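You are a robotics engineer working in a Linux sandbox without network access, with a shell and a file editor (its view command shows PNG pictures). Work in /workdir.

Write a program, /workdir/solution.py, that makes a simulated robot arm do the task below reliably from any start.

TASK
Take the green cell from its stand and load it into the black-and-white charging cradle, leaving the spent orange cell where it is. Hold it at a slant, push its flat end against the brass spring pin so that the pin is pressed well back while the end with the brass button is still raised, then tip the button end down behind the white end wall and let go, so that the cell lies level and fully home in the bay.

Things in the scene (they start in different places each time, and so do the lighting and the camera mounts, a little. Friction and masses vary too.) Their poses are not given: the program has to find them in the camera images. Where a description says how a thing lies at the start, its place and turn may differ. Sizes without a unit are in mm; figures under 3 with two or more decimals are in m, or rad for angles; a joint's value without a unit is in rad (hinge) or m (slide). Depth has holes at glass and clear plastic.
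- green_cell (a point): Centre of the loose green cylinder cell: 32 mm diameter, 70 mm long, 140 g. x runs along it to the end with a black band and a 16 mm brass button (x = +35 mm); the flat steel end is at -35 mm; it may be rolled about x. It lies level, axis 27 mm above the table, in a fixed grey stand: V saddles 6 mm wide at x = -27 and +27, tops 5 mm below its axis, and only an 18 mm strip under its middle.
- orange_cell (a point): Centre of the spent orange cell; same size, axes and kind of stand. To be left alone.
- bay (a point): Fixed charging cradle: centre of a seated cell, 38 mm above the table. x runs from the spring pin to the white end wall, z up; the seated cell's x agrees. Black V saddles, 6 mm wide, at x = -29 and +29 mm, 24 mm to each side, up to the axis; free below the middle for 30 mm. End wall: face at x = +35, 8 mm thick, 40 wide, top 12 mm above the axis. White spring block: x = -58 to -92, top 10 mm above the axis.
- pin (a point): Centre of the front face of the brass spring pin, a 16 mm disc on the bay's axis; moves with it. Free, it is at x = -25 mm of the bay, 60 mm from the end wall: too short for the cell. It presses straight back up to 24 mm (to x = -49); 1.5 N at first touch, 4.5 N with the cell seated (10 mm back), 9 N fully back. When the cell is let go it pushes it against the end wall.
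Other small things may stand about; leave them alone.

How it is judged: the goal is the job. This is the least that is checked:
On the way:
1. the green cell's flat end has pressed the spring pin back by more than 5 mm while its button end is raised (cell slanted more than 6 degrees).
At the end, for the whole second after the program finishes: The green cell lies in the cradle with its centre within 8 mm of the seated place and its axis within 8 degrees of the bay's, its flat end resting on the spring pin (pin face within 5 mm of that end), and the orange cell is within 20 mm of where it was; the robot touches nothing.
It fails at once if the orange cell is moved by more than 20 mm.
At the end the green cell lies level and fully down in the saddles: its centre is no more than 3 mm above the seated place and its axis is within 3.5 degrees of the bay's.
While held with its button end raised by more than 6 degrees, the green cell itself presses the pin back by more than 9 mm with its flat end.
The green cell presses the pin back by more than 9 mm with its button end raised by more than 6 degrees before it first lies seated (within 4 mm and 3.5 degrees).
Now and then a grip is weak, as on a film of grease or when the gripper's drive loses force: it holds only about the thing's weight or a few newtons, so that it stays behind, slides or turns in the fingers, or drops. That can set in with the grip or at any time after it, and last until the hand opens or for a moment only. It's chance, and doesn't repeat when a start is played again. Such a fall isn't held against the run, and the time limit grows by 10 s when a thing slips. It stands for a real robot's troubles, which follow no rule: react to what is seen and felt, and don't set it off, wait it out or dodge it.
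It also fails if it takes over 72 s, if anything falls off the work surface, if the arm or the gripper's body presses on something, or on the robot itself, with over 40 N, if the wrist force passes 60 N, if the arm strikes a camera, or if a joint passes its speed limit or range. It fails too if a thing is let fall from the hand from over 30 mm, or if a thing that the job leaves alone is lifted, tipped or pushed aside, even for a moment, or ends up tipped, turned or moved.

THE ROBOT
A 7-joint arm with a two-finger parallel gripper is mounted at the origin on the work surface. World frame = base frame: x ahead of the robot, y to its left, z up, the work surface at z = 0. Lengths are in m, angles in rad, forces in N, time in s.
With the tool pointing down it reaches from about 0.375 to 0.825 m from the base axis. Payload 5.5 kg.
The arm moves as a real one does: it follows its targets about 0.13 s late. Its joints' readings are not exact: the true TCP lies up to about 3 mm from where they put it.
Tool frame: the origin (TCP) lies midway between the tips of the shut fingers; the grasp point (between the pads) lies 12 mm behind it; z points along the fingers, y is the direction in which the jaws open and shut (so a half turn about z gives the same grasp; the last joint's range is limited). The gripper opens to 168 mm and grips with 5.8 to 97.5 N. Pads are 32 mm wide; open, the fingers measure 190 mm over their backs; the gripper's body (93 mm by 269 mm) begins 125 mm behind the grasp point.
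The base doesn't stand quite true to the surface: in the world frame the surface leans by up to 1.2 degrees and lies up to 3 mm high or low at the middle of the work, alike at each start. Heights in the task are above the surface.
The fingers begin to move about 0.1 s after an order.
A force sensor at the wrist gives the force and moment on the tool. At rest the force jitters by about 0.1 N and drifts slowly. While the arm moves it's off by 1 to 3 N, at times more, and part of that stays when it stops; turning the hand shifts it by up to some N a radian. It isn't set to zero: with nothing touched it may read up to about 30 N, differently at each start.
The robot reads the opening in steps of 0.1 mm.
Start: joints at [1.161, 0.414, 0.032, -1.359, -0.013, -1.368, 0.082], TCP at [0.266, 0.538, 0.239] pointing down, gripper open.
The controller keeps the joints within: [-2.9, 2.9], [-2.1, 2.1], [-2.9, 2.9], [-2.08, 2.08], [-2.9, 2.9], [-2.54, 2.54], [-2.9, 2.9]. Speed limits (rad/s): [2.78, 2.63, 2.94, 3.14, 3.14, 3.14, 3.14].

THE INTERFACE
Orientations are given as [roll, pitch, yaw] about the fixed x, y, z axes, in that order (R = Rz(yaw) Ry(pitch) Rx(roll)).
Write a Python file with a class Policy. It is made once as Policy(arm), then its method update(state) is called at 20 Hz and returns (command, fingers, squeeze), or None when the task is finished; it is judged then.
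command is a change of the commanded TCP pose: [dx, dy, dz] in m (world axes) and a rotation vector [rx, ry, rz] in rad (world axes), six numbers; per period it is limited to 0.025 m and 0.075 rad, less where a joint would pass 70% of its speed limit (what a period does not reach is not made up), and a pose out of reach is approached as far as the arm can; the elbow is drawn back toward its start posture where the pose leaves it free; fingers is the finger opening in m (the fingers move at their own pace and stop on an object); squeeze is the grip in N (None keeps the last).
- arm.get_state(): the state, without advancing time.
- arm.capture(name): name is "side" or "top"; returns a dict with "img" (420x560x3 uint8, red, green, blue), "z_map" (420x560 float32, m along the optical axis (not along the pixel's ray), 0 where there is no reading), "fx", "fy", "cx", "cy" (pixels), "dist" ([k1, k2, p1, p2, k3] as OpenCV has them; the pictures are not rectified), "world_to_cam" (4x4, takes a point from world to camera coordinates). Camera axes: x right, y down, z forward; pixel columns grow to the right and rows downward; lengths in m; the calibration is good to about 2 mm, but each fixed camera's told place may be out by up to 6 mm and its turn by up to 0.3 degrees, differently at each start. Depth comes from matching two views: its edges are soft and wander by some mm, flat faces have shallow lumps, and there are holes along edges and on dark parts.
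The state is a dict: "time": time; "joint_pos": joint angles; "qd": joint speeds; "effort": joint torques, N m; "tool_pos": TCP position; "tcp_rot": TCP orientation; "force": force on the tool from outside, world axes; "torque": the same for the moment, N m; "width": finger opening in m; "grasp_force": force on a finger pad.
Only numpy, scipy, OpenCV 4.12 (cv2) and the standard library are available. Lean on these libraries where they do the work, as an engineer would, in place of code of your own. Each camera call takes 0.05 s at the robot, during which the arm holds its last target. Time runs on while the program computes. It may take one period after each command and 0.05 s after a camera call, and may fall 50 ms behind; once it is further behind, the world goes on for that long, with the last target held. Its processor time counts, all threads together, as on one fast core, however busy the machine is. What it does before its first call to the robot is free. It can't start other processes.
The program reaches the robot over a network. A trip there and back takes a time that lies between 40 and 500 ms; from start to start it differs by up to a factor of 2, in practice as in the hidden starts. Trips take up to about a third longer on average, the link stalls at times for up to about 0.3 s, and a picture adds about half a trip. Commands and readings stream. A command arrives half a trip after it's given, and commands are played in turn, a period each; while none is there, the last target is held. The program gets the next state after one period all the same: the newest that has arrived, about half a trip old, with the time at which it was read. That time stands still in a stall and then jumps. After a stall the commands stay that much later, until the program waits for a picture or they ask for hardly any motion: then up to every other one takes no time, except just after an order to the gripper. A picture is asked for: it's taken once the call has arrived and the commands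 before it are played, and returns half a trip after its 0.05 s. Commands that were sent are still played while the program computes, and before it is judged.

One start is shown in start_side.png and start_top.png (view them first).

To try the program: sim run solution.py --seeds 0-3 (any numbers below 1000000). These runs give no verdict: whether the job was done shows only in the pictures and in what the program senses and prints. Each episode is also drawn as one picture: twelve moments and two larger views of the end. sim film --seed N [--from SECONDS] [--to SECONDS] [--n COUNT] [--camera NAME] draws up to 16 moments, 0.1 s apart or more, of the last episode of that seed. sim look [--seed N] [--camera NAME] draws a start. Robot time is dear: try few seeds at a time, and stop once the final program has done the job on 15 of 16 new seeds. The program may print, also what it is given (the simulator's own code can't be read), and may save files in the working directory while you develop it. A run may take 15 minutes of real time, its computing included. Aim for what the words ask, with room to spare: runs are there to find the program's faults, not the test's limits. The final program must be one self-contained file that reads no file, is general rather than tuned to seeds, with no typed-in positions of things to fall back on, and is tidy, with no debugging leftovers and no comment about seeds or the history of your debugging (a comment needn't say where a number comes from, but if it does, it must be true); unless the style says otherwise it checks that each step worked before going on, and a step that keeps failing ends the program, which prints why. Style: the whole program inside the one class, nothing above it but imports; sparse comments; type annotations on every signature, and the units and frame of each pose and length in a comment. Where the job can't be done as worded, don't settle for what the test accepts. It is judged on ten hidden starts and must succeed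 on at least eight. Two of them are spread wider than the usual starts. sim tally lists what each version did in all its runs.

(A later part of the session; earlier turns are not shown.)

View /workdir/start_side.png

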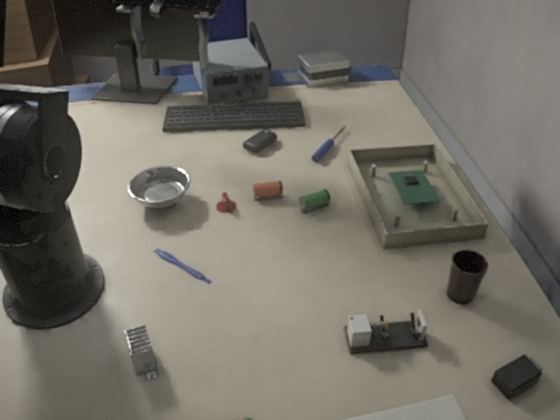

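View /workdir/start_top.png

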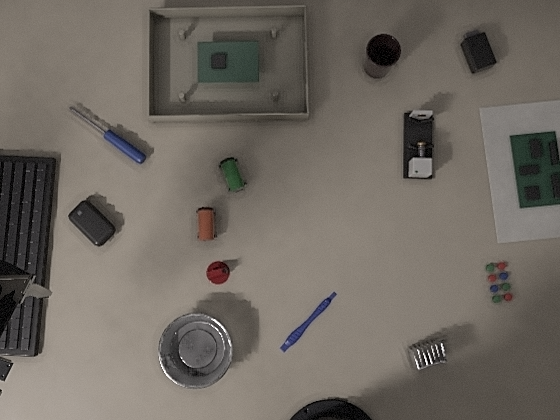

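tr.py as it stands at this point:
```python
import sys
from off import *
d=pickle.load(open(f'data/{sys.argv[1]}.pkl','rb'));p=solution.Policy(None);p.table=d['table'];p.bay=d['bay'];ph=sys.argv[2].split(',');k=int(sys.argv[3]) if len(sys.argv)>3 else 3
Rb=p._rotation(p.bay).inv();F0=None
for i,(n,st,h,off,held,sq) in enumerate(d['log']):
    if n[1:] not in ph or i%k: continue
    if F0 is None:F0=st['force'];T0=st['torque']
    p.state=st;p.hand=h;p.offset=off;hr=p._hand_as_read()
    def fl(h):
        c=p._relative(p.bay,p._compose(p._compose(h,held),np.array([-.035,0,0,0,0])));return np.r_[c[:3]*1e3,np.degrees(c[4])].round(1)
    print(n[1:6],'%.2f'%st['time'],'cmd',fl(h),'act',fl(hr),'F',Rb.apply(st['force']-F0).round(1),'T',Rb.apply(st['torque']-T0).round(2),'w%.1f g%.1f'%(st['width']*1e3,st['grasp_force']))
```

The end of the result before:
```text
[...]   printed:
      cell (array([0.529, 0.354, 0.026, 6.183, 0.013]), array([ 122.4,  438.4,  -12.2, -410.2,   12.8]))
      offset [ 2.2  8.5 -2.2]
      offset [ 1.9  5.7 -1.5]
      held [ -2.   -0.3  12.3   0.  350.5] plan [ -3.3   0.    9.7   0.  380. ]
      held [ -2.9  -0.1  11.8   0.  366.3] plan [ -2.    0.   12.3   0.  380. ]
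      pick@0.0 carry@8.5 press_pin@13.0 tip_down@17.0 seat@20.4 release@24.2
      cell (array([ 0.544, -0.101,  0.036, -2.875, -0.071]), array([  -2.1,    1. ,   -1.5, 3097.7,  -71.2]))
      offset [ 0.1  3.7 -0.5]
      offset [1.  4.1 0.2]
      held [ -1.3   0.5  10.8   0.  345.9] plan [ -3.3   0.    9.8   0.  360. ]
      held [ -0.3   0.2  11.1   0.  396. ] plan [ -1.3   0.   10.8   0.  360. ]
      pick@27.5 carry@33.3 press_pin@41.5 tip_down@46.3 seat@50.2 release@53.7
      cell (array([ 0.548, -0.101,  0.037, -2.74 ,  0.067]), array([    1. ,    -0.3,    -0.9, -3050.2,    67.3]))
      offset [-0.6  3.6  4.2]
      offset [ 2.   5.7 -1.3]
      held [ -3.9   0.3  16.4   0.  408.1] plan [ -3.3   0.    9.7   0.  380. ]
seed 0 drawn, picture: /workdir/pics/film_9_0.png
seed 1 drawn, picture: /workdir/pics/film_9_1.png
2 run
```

View /workdir/pics/film_9_0.png

```bash
cd /workdir; python3 tr.py r_52_16 press_pin,tip_down,seat,release 3; python3 tr.py r_52_16 pick 3 | tail -22 | cut -c1-11,70-
```

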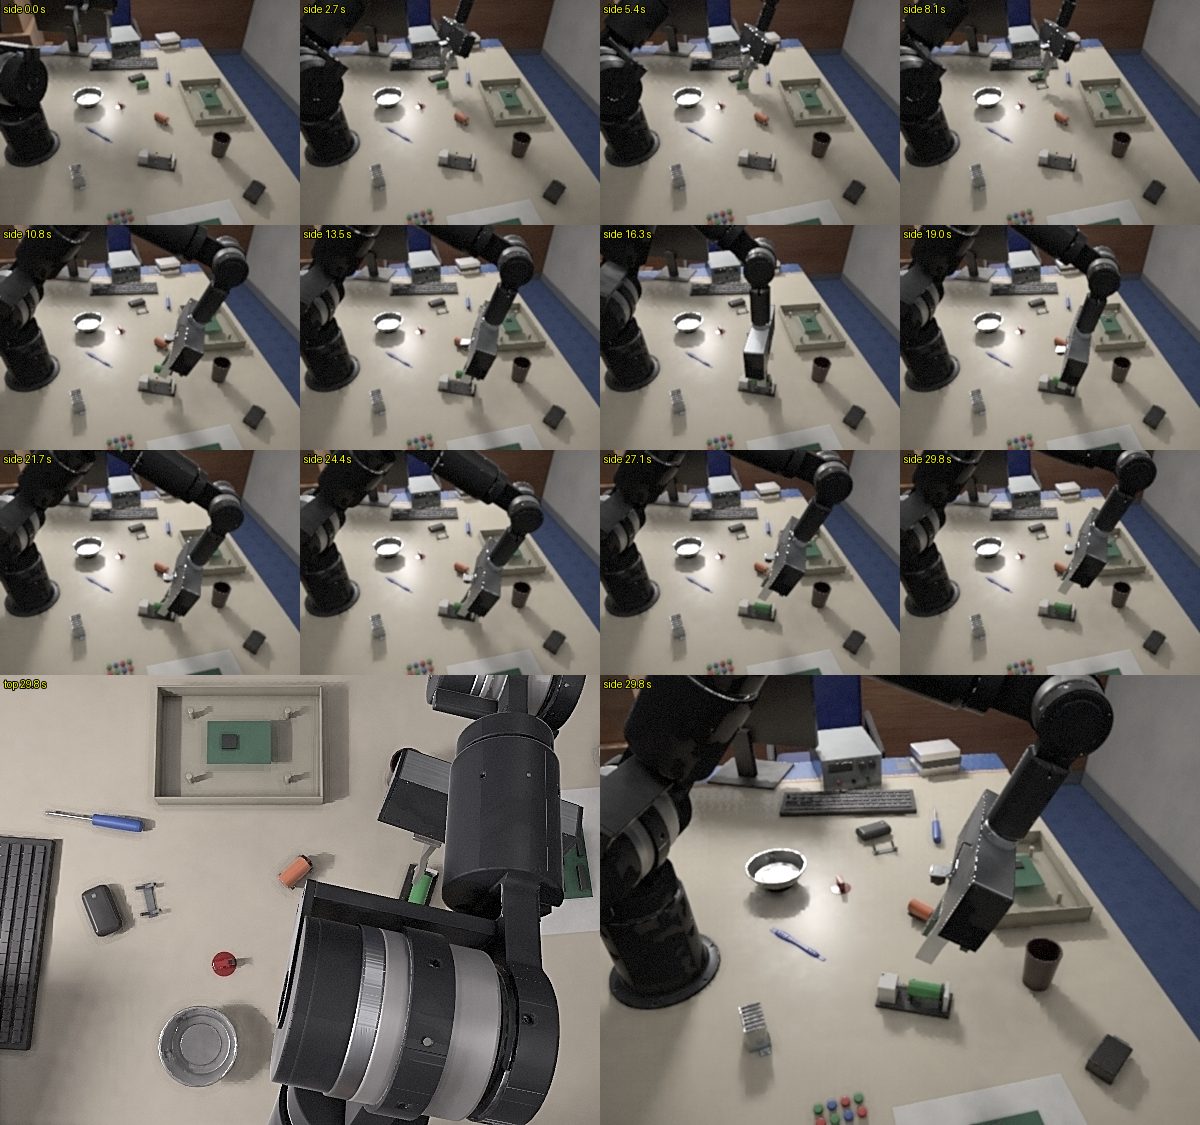

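```text
press 12.70 cmd [-32.4  -3.   59.8   0.1] act [-32.9  -2.8  60.9  -0. ] F [0. 0. 0.] T [0. 0. 0.] w31.6 g34.7
press 12.91 cmd [-31.6  -2.8  56.4   2. ] act [-32.5  -2.7  60.7   0. ] F [ 0.1 -0.   0.1] T [ 0.01 -0.01  0.02] w31.6 g34.7
press 13.09 cmd [-29.9  -2.3  49.5   5.8] act [-32.3  -2.9  60.3   0.1] F [0.2 0.1 0.4] T [-0.    0.01  0.01] w31.6 g34.7
press 13.23 cmd [-27.5  -1.7  40.2  10.8] act [-31.3  -2.4  57.1   1. ] F [ 0.4 -0.3 -0.1] T [-0.02  0.01  0.03] w31.6 g34.7
press 13.39 cmd [-24.6  -1.1  30.2  16.2] act [-30.1  -3.5  52.1   3.7] F [ 0.7 -0.6  0.6] T [-0.05  0.17  0.06] w31.6 g34.7
press 13.53 cmd [-21.8  -0.5  21.5  20.9] act [-28.   -3.5  44.8   7.8] F [-0.5  0.7 -0.3] T [0.   0.37 0.06] w31.6 g34.7
press 13.69 cmd [-19.8  -0.1  15.5  24.1] act [-25.7  -2.7  35.7  13.3] F [-0.1  0.3  0.6] T [0.01 0.66 0.08] w31.6 g34.7
press 13.84 cmd [-19.    0.   13.4  25.2] act [-24.3  -2.1  28.5  17.9] F [-1.5 -1.   1.5] T [-0.    1.04  0.11] w31.6 g34.7
press 13.97 cmd [-19.    0.   13.4  25.2] act [-21.1  -1.2  21.4  21.5] F [-1.1 -0.4  2.1] T [0.03 1.11 0.13] w31.6 g34.7
press 14.10 cmd [-19.    0.   13.4  25.2] act [-21.   -1.1  16.8  23.9] F [-1.  -0.1  1.2] T [0.02 1.28 0.13] w31.6 g34.7
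press 14.29 cmd [-19.    0.   13.4  25.2] act [-19.1  -0.2  14.9  25.2] F [0.4 0.1 1. ] T [0.02 1.26 0.14] w31.6 g34.7
press 14.43 cmd [-19.    0.   13.4  25.2] act [-18.3  -0.1  15.   25.4] F [ 0.1 -0.5  0.3] T [-0.    1.3   0.15] w31.6 g34.7
press 14.59 cmd [-19.    0.   13.4  25.2] act [-18.3   0.   14.9  25.4] F [ 0.  -0.3  0.4] T [-0.    1.32  0.14] w31.6 g34.7
press 14.73 cmd [-19.    0.   13.4  25.2] act [-18.8   0.2  14.2  25.3] F [-0.  -0.4  0.4] T [0.02 1.3  0.14] w31.6 g34.7
press 14.88 cmd [-19.3  -0.   13.2  25.2] act [-19.    0.3  13.8  25.3] F [ 0.  -0.5  0.3] T [0.   1.31 0.14] w31.6 g34.7
press 15.02 cmd [-20.8   0.   12.5  25.2] act [-19.1   0.3  13.8  25.3] F [-0.  -0.4  0.4] T [0.   1.3  0.14] w31.6 g34.7
press 15.18 cmd [-23.4   0.   11.3  25.2] act [-19.1   0.3  13.8  25.3] F [-0.  -0.3  0.5] T [0.01 1.31 0.15] w31.6 g34.7
press 15.34 cmd [-26.8  -0.    9.7  25.2] act [-18.5   0.5  13.7  25.4] F [ 0.3 -0.4  0.7] T [0.   1.25 0.14] w31.6 g34.7
press 15.48 cmd [-30.6  -0.    7.9  25.2] act [-20.9   0.3  12.   25.2] F [-0.4 -0.4  1. ] T [0.   1.32 0.15] w31.6 g34.7
press 15.62 cmd [-34.4   0.    6.1  25.2] act [-24.6   0.2   9.8  25.1] F [1.  0.2 0.5] T [0.02 1.28 0.15] w31.6 g34.7
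press 15.77 cmd [-37.5  -0.    4.6  25.2] act [-27.    0.2   9.   25.2] F [ 2.6 -0.2  2.1] T [-0.03  0.74  0.17] w31.6 g34.7
press 15.94 cmd [-39.8   0.    3.6  25.2] act [-30.8   0.3   8.   25.3] F [3.3 0.2 2.9] T [-0.01  0.43  0.16] w31.6 g34.7
press 16.07 cmd [-40.9  -0.    3.   25.2] act [-33.8   0.4   6.7  25.3] F [ 4.8 -0.3  3.9] T [-0.02  0.15  0.17] w31.6 g34.7
press 16.23 cmd [-41.    0.    3.   25.2] act [-37.1   0.4   5.2  25.3] F [ 5.7 -0.3  4.5] T [-0.03 -0.13  0.18] w31.6 g34.7
press 16.38 cmd [-41.    0.    3.   25.2] act [-39.1   0.4   4.2  25.4] F [ 5.7 -0.7  5.4] T [-0.04 -0.29  0.19] w31.6 g34.7
press 16.54 cmd [-41.    0.    3.   25.2] act [-39.9   0.3   3.8  25.4] F [ 6.4 -0.2  5.4] T [-0.03 -0.38  0.19] w31.6 g34.7
press 16.69 cmd [-41.    0.    3.   25.2] act [-39.8   0.4   3.8  25.4] F [ 6.4 -0.1  5.3] T [-0.04 -0.37  0.19] w31.6 g34.7
press 16.84 cmd [-41.    0.    3.   25.2] act [-39.8   0.3   3.9  25.4] F [ 6.7 -0.   5. ] T [-0.03 -0.38  0.19] w31.6 g34.7
press 16.99 cmd [-41.    0.    3.   25.2] act [-39.9   0.3   3.9  25.4] F [ 6.7 -0.3  4.9] T [-0.03 -0.38  0.18] w31.6 g34.7
press 17.13 cmd [-41.    0.    3.   25.2] act [-39.9   0.4   3.9  25.4] F [ 6.6 -0.1  4.9] T [-0.02 -0.39  0.18] w31.6 g34.7
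press 17.27 cmd [-41.    0.    3.   25.2] act [-39.9   0.3   3.9  25.4] F [ 6.6 -0.1  4.7] T [-0.02 -0.4   0.19] w31.6 g34.7
tip_d 17.42 cmd [-41.   -0.    3.   25.1] act [-40.    0.3   3.9  25.4] F [ 6.6 -0.2  4.5] T [-0.01 -0.4   0.19] w31.6 g34.7
tip_d 17.57 cmd [-41.    0.    3.   24.3] act [-40.    0.4   4.   25.4] F [ 6.5 -0.3  4.4] T [-0.02 -0.41  0.19] w31.6 g34.7
tip_d 17.73 cmd [-41.    0.    3.   22.8] act [-40.1   0.4   4.   25.4] F [ 6.4 -0.4  4.2] T [-0.05 -0.41  0.19] w31.6 g34.7
tip_d 17.86 cmd [-41.   -0.    3.   20.8] act [-39.9   0.4   4.4  25.3] F [6.2 0.3 1.5] T [ 0.01 -0.42  0.19] w31.6 g34.7
tip_d 18.04 cmd [-40.9   0.    3.   18.3] act [-39.7  -0.1   5.8  24.2] F [6.2 0.  2.7] T [ 0.07 -0.43  0.17] w31.6 g34.7
tip_d 18.17 cmd [-40.8  -0.    3.   15.5] act [-39.5   0.2   5.5  22.8] F [ 6.1 -1.4  3.8] T [-0.28 -0.37  0.19] w31.6 g34.7
tip_d 18.29 cmd [-40.6   0.    3.   12.6] act [-39.8   0.4   5.3  21.3] F [ 6.3 -1.3  3.8] T [-0.27 -0.47  0.19] w31.6 g34.7
tip_d 18.48 cmd [-40.3   0.    3.    9.7] act [-39.6   1.5   5.3  18.2] F [ 6.2 -1.2  2.9] T [-0.2  -0.59  0.19] w31.6 g34.7
tip_d 18.63 cmd [-39.8   0.    3.    6.9] act [-38.3   1.7   4.3  15.7] F [6.9 0.3 2.6] T [-0.03 -0.76  0.15] w31.6 g34.7
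tip_d 18.74 cmd [-39.3   0.    3.    4.4] act [-40.3   1.5   4.4  14.1] F [ 4.9 -0.4  1.2] T [ 0.05 -0.82  0.11] w31.6 g34.7
tip_d 18.93 cmd [-38.8  -0.    3.    2.4] act [-38.8   1.6   5.1  10.6] F [ 6.1 -0.   2.3] T [-0.09 -0.8   0.15] w31.6 g34.7
tip_d 19.07 cmd [-38.3   0.    3.    1. ] act [-38.6   1.7   4.4   7.9] F [ 5.4 -0.8  2.3] T [-0.04 -0.86  0.11] w31.6 g34.7
tip_d 19.23 cmd [-38.1  -0.    3.    0.2] act [-38.2   1.5   4.2   5.4] F [ 5.1 -1.3  5.2] T [-0.34 -0.7   0.22] w31.6 g34.7
tip_d 19.39 cmd [-38.  -0.   3.   0.] act [-37.7   1.1   4.2   3.1] F [ 5.4 -3.   6.2] T [-0.68 -0.51  0.37] w31.6 g34.7
tip_d 19.54 cmd [-38.  -0.   3.   0.] act [-37.4   0.9   4.1   1.6] F [ 5.9 -3.5  9. ] T [-0.85 -0.32  0.47] w31.6 g34.7
tip_d 19.68 cmd [-38.  -0.   3.   0.] act [-37.2   0.8   4.1   0.7] F [ 5.5 -3.5 10.4] T [-0.92 -0.15  0.53] w31.6 g34.7
tip_d 19.82 cmd [-38.  -0.   3.   0.] act [-37.2   0.7   4.1   0.5] F [ 5.6 -4.   9. ] T [-0.96 -0.36  0.55] w31.6 g34.7
tip_d 19.99 cmd [-38.  -0.   3.   0.] act [-37.2   0.7   4.1   0.4] F [ 5.8 -4.  10.1] T [-0.99 -0.27  0.54] w31.6 g34.7
tip_d 20.14 cmd [-38.  -0.   3.   0.] act [-37.2   0.7   4.1   0.4] F [ 5.  -4.1 11.6] T [-1.    0.05  0.54] w31.6 g34.7
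tip_d 20.27 cmd [-38.  -0.   3.   0.] act [-37.2   0.7   4.1   0.4] F [ 4.2 -4.3 12.1] T [-1.07  0.32  0.57] w31.6 g34.7
seat 21.23 cmd [-38.  -0.   3.   0.] act [-36.7   0.4   3.9   0.4] F [ 2.3 -5.6 10.8] T [-1.42  0.72  0.72] w31.6 g34.7
seat 21.44 cmd [-38.  -0.   3.   0.] act [-36.7   0.4   3.9   0.4] F [ 2.2 -5.6 11. ] T [-1.41  0.73  0.72] w31.6 g34.7
seat 21.59 cmd [-38.  -0.   3.   0.] act [-36.6   0.3   3.9   0.4] F [ 4.5 -5.6  8.7] T [-1.41 -0.31  0.56] w31.8 g9.0
seat 21.73 cmd [-38.  -0.   3.   0.] act [-36.6   0.4   3.8   0.4] F [ 1.9 -5.9 11. ] T [-1.52  0.58  0.57] w31.8 g9.0
seat 21.87 cmd [-38.   -0.    2.6   0. ] act [-36.4   0.3   3.7   0.4] F [ 2.1 -6.1 11.3] T [-1.57  0.59  0.58] w31.8 g9.0
seat 22.02 cmd [-38.   -0.    2.1   0. ] act [-36.3   0.3   3.7   0.4] F [ 2.2 -6.5 11.5] T [-1.69  0.55  0.61] w31.8 g9.0
seat 22.15 cmd [-38.   -0.    1.6   0. ] act [-36.4   0.2   3.5   0.4] F [ 3.5 -6.5 11.8] T [-1.66  0.25  0.63] w31.8 g9.0
seat 22.15 cmd [-38.   -0.    1.2   0. ] act [-36.4   0.2   3.5   0.4] F [ 3.5 -6.5 11.8] T [-1.66  0.25  0.63] w31.8 g9.0
seat 22.47 cmd [-38.   -0.    0.8   0. ] act [-36.4   0.1   3.4   0.4] F [ 6.  -6.4 12.1] T [-1.65 -0.34  0.66] w31.8 g9.0
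seat 22.64 cmd [-38.   -0.    0.3   0. ] act [-36.4   0.1   3.3   0.4] F [ 6.9 -6.5 11.1] T [-1.64 -0.71  0.67] w31.8 g9.0
seat 22.78 cmd [-38.   -0.   -0.1   0. ] act [-36.5  -0.    3.2   0.3] F [ 8.  -6.5 11.2] T [-1.69 -0.89  0.67] w31.8 g9.0
seat 22.94 cmd [-38.   -0.   -0.6   0. ] act [-36.9  -0.2   3.    0.3] F [ 8.1 -6.6 11.5] T [-1.74 -0.94  0.7 ] w31.8 g9.0
seat 23.08 cmd [-38.   -0.   -1.1   0. ] act [-37.   -0.3   2.8   0.3] F [ 7.7 -6.9 13.7] T [-1.79 -0.67  0.72] w31.8 g9.0
seat 23.24 cmd [-38.   -0.   -1.5   0. ] act [-37.1  -0.3   2.6   0.3] F [ 7.4 -6.9 16.3] T [-1.79 -0.34  0.7 ] w31.8 g9.0
seat 23.38 cmd [-38.  -0.  -2.   0.] act [-37.1  -0.3   2.5   0.3] F [ 7.1 -6.6 17.6] T [-1.8  -0.12  0.69] w31.8 g9.0
seat 23.54 cmd [-38.   -0.   -2.4   0. ] act [-37.1  -0.3   2.2   0.3] F [ 6.6 -6.3 18.8] T [-1.79  0.11  0.68] w31.8 g9.0
seat 23.68 cmd [-38.   -0.   -2.8   0. ] act [-37.1  -0.3   2.1   0.3] F [ 6.  -6.7 18.9] T [-1.82  0.23  0.67] w31.8 g9.0
seat 23.81 cmd [-38.   -0.   -3.3   0. ] act [-37.1  -0.3   1.9   0.3] F [ 5.8 -6.5 18.7] T [-1.79  0.34  0.65] w31.8 g9.0
seat 23.99 cmd [-38.   -0.   -3.7   0. ] act [-37.1  -0.3   1.6   0.3] F [ 5.2 -6.5 19.6] T [-1.78  0.56  0.63] w31.8 g9.0
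seat 24.06 cmd [-38.  -0.  -4.   0.] act [-37.1  -0.4   1.5   0.3] F [ 5.2 -6.4 18.7] T [-1.73  0.52  0.64] w31.8 g9.0
seat 24.06 cmd [-38.  -0.  -4.   0.] act [-37.1  -0.4   1.5   0.3] F [ 5.2 -6.4 18.7] T [-1.73  0.52  0.64] w31.8 g9.0
seat 24.43 cmd [-38.  -0.  -4.   0.] act [-37.1  -0.3   1.1   0.3] F [ 4.4 -6.7 19.2] T [-1.77  0.8   0.62] w31.8 g9.0
seat 24.59 cmd [-38.  -0.  -4.   0.] act [-37.1  -0.3   0.9   0.3] F [ 4.4 -6.3 19.6] T [-1.76  0.81  0.62] w31.8 g9.0
seat 24.73 cmd [-38.  -0.  -4.   0.] act [-37.1  -0.4   0.6   0.3] F [ 4.5 -6.6 19.9] T [-1.75  0.75  0.62] w31.8 g9.0
seat 24.88 cmd [-38.  -0.  -4.   0.] act [-37.1  -0.4   0.6   0.3] F [ 3.8 -6.5 19.5] T [-1.76  0.92  0.63] w31.8 g9.0
seat 25.04 cmd [-38.  -0.  -4.   0.] act [-37.1  -0.3   0.6   0.3] F [ 4.1 -6.6 20.8] T [-1.76  0.97  0.62] w31.8 g9.0
relea 25.18 cmd [-38.  -0.  -4.   0.] act [-37.1  -0.3   0.5   0.3] F [ 5.  -6.6 18.8] T [-1.78  0.56  0.63] w31.8 g9.0
relea 25.33 cmd [-38.  -0.  -4.   0.] act [-37.1  -0.3   0.5   0.3] F [ 3.9 -6.5 19.9] T [-1.77  0.94  0.62] w31.8 g9.0
relea 25.45 cmd [-38.  -0.  -4.   0.] act [-37.1  -0.3   0.4   0.3] F [ 4.7 -6.4 19.8] T [-1.73  0.74  0.63] w31.8 g9.0
relea 25.62 cmd [-38.   -0.   -1.8   0. ] act [-38.1   1.1  -1.1   0.2] F [ 0.1 -0.2  1.8] T [0.02 0.17 0.01] w46.9 g0.0
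relea 25.78 cmd [-38.   -0.    8.9   0. ] act [-38.6   1.5  -2.9   0.1] F [-0.2  0.1  2.1] T [0.   0.16 0.  ] w47.9 g0.0
relea 25.78 cmd [-38.  -0.  23.   0.] act [-38.6   1.5  -2.9   0.1] F [-0.2  0.1  2.1] T [0.   0.16 0.  ] w47.9 g0.0
relea 26.05 cmd [-38.   -0.   33.7   0. ] act [-38.6   0.5  -3.5   0. ] F [-0.1 -0.3  2.1] T [0.01 0.15 0.01] w48.0 g0.0
relea 26.19 cmd [-38.   -0.   37.1   0. ] act [-40.1   0.4  -1.   -0.2] F [-0.9 -0.7 -0.2] T [-0.01  0.13 -0.  ] w48.0 g0.0
relea 26.38 cmd [-38.   -0.   52.7   0. ] act [-38.7  -0.1  15.2  -0.1] F [ 0.8 -1.5  2. ] T [-0.    0.14  0.01] w48.0 g0.0
relea 26.53 cmd [-38.   -0.   80.6   0. ] act [-36.9  -0.5  30.7   0.2] F [0.1 0.3 1.7] T [0.01 0.19 0.01] w48.0 g0.0
relea 26.68 cmd [-38.   -0.  108.4   0. ] act [-37.   -0.6  36.9   0.2] F [-0.2 -0.2  1.7] T [-0.01  0.14  0.03] w48.0 g0.0
relea 26.82 cmd [-38.   -0.  124.1   0. ] act [-39.1  -0.2  42.7  -0.1] F [-1.4 -0.9 -0.2] T [-0.    0.1   0.01] w48.0 g0.0
relea 26.92 cmd [-38.   -0.  125.2   0. ] act [-39.4  -0.1  55.6  -0.2] F [-0.6  0.5 -0.4] T [-0.    0.09  0.02] w48.0 g0.0
relea 27.14 cmd [-38.   -0.  125.2   0. ] act [-37.2   0.1  99.5   0.2] F [ 0.7 -0.5  2.3] T [0.   0.19 0.01] w48.0 g0.0
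relea 27.24 cmd [-38.   -0.  125.2   0. ] act [-36.5   0.1 115.4   0.3] F [-0.2 -0.   3.3] T [-0.01  0.26  0.01] w48.0 g0.0
relea 27.41 cmd [-38.   -0.  125.2   0. ] act [-37.4   0.2 124.8   0.2] F [-0.2 -0.2  2.3] T [0.01 0.2  0.01] w48.0 g0.0
pick 3.24 c    0.1] F [ 0.7 -0.3 -0.2] T [ 0.49 -0.72 -0.03] w56.0 g0.0
pick 3.40 c    0. ] F [ 0.3 -0.5 -0.4] T [ 0.48 -0.73 -0.02] w56.0 g0.0
pick 3.54 c   -0.1] F [ 0.3 -0.2 -0.7] T [ 0.5  -0.72 -0.03] w56.0 g0.0
pick 3.69 c   -0.1] F [-0.1 -0.7 -0.4] T [ 0.44 -0.68 -0.03] w56.0 g0.0
pick 4.59 c    0.1] F [ 0.4 -0.  -0.6] T [ 0.49 -0.73 -0.03] w56.0 g0.0
pick 4.74 c    0.1] F [ 0.5 -0.3 -0.3] T [ 0.47 -0.73 -0.02] w56.0 g0.0
pick 4.89 c    0.1] F [ 0.7 -0.   0.4] T [ 0.49 -0.71 -0.04] w56.0 g0.0
pick 5.03 c    0.2] F [ 1.  -0.2 -0.4] T [ 0.48 -0.72 -0.04] w56.0 g0.0
pick 5.18 c    0.2] F [ 0.6 -1.7 -1.1] T [ 0.47 -0.71 -0.02] w56.0 g0.0
pick 5.33 c    0.1] F [ 0.3 -0.2 -1.8] T [ 0.48 -0.73 -0.02] w56.0 g0.0
pick 5.45 c    0.1] F [ 0.5 -0.3  0.2] T [ 0.48 -0.7  -0.02] w56.0 g0.0
pick 5.63 c    0.1] F [-0.2 -0.  -0.1] T [ 0.47 -0.71 -0.04] w56.0 g0.0
pick 5.79 c    0.1] F [ 0.9 -0.7  0.1] T [ 0.49 -0.72 -0.03] w56.0 g0.0
pick 5.94 c    0. ] F [ 1.2 -0.1 -0.3] T [ 0.49 -0.74 -0.04] w56.0 g0.0
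pick 6.08 c    0. ] F [ 0.3  0.5 -1. ] T [ 0.51 -0.73 -0.04] w56.0 g0.0
pick 6.24 c    0. ] F [ 0.3 -0.5 -0.9] T [ 0.5  -0.75 -0.02] w56.0 g0.0
pick 6.38 c    0. ] F [ 0.6 -0.1 -0.5] T [ 0.5  -0.73 -0.03] w56.0 g0.0
pick 6.54 c    0. ] F [ 0.5 -0.2 -0.3] T [ 0.49 -0.73 -0.04] w56.0 g0.0
pick 6.67 c   -0. ] F [ 0.5 -0.  -0.2] T [ 0.49 -0.72 -0.04] w56.0 g0.0
pick 6.83 c   -0. ] F [ 0.3 -0.1 -0.4] T [ 0.5  -0.72 -0.03] w51.2 g0.0
pick 6.97 c   -0.1] F [-0.2 -0.7  2.2] T [ 0.19 -0.37 -0.1 ] w32.1 g8.9
pick 7.13 c   -0. ] F [ 0.  -0.  -1.7] T [ 0.57 -0.85 -0.03] w32.0 g8.9
```

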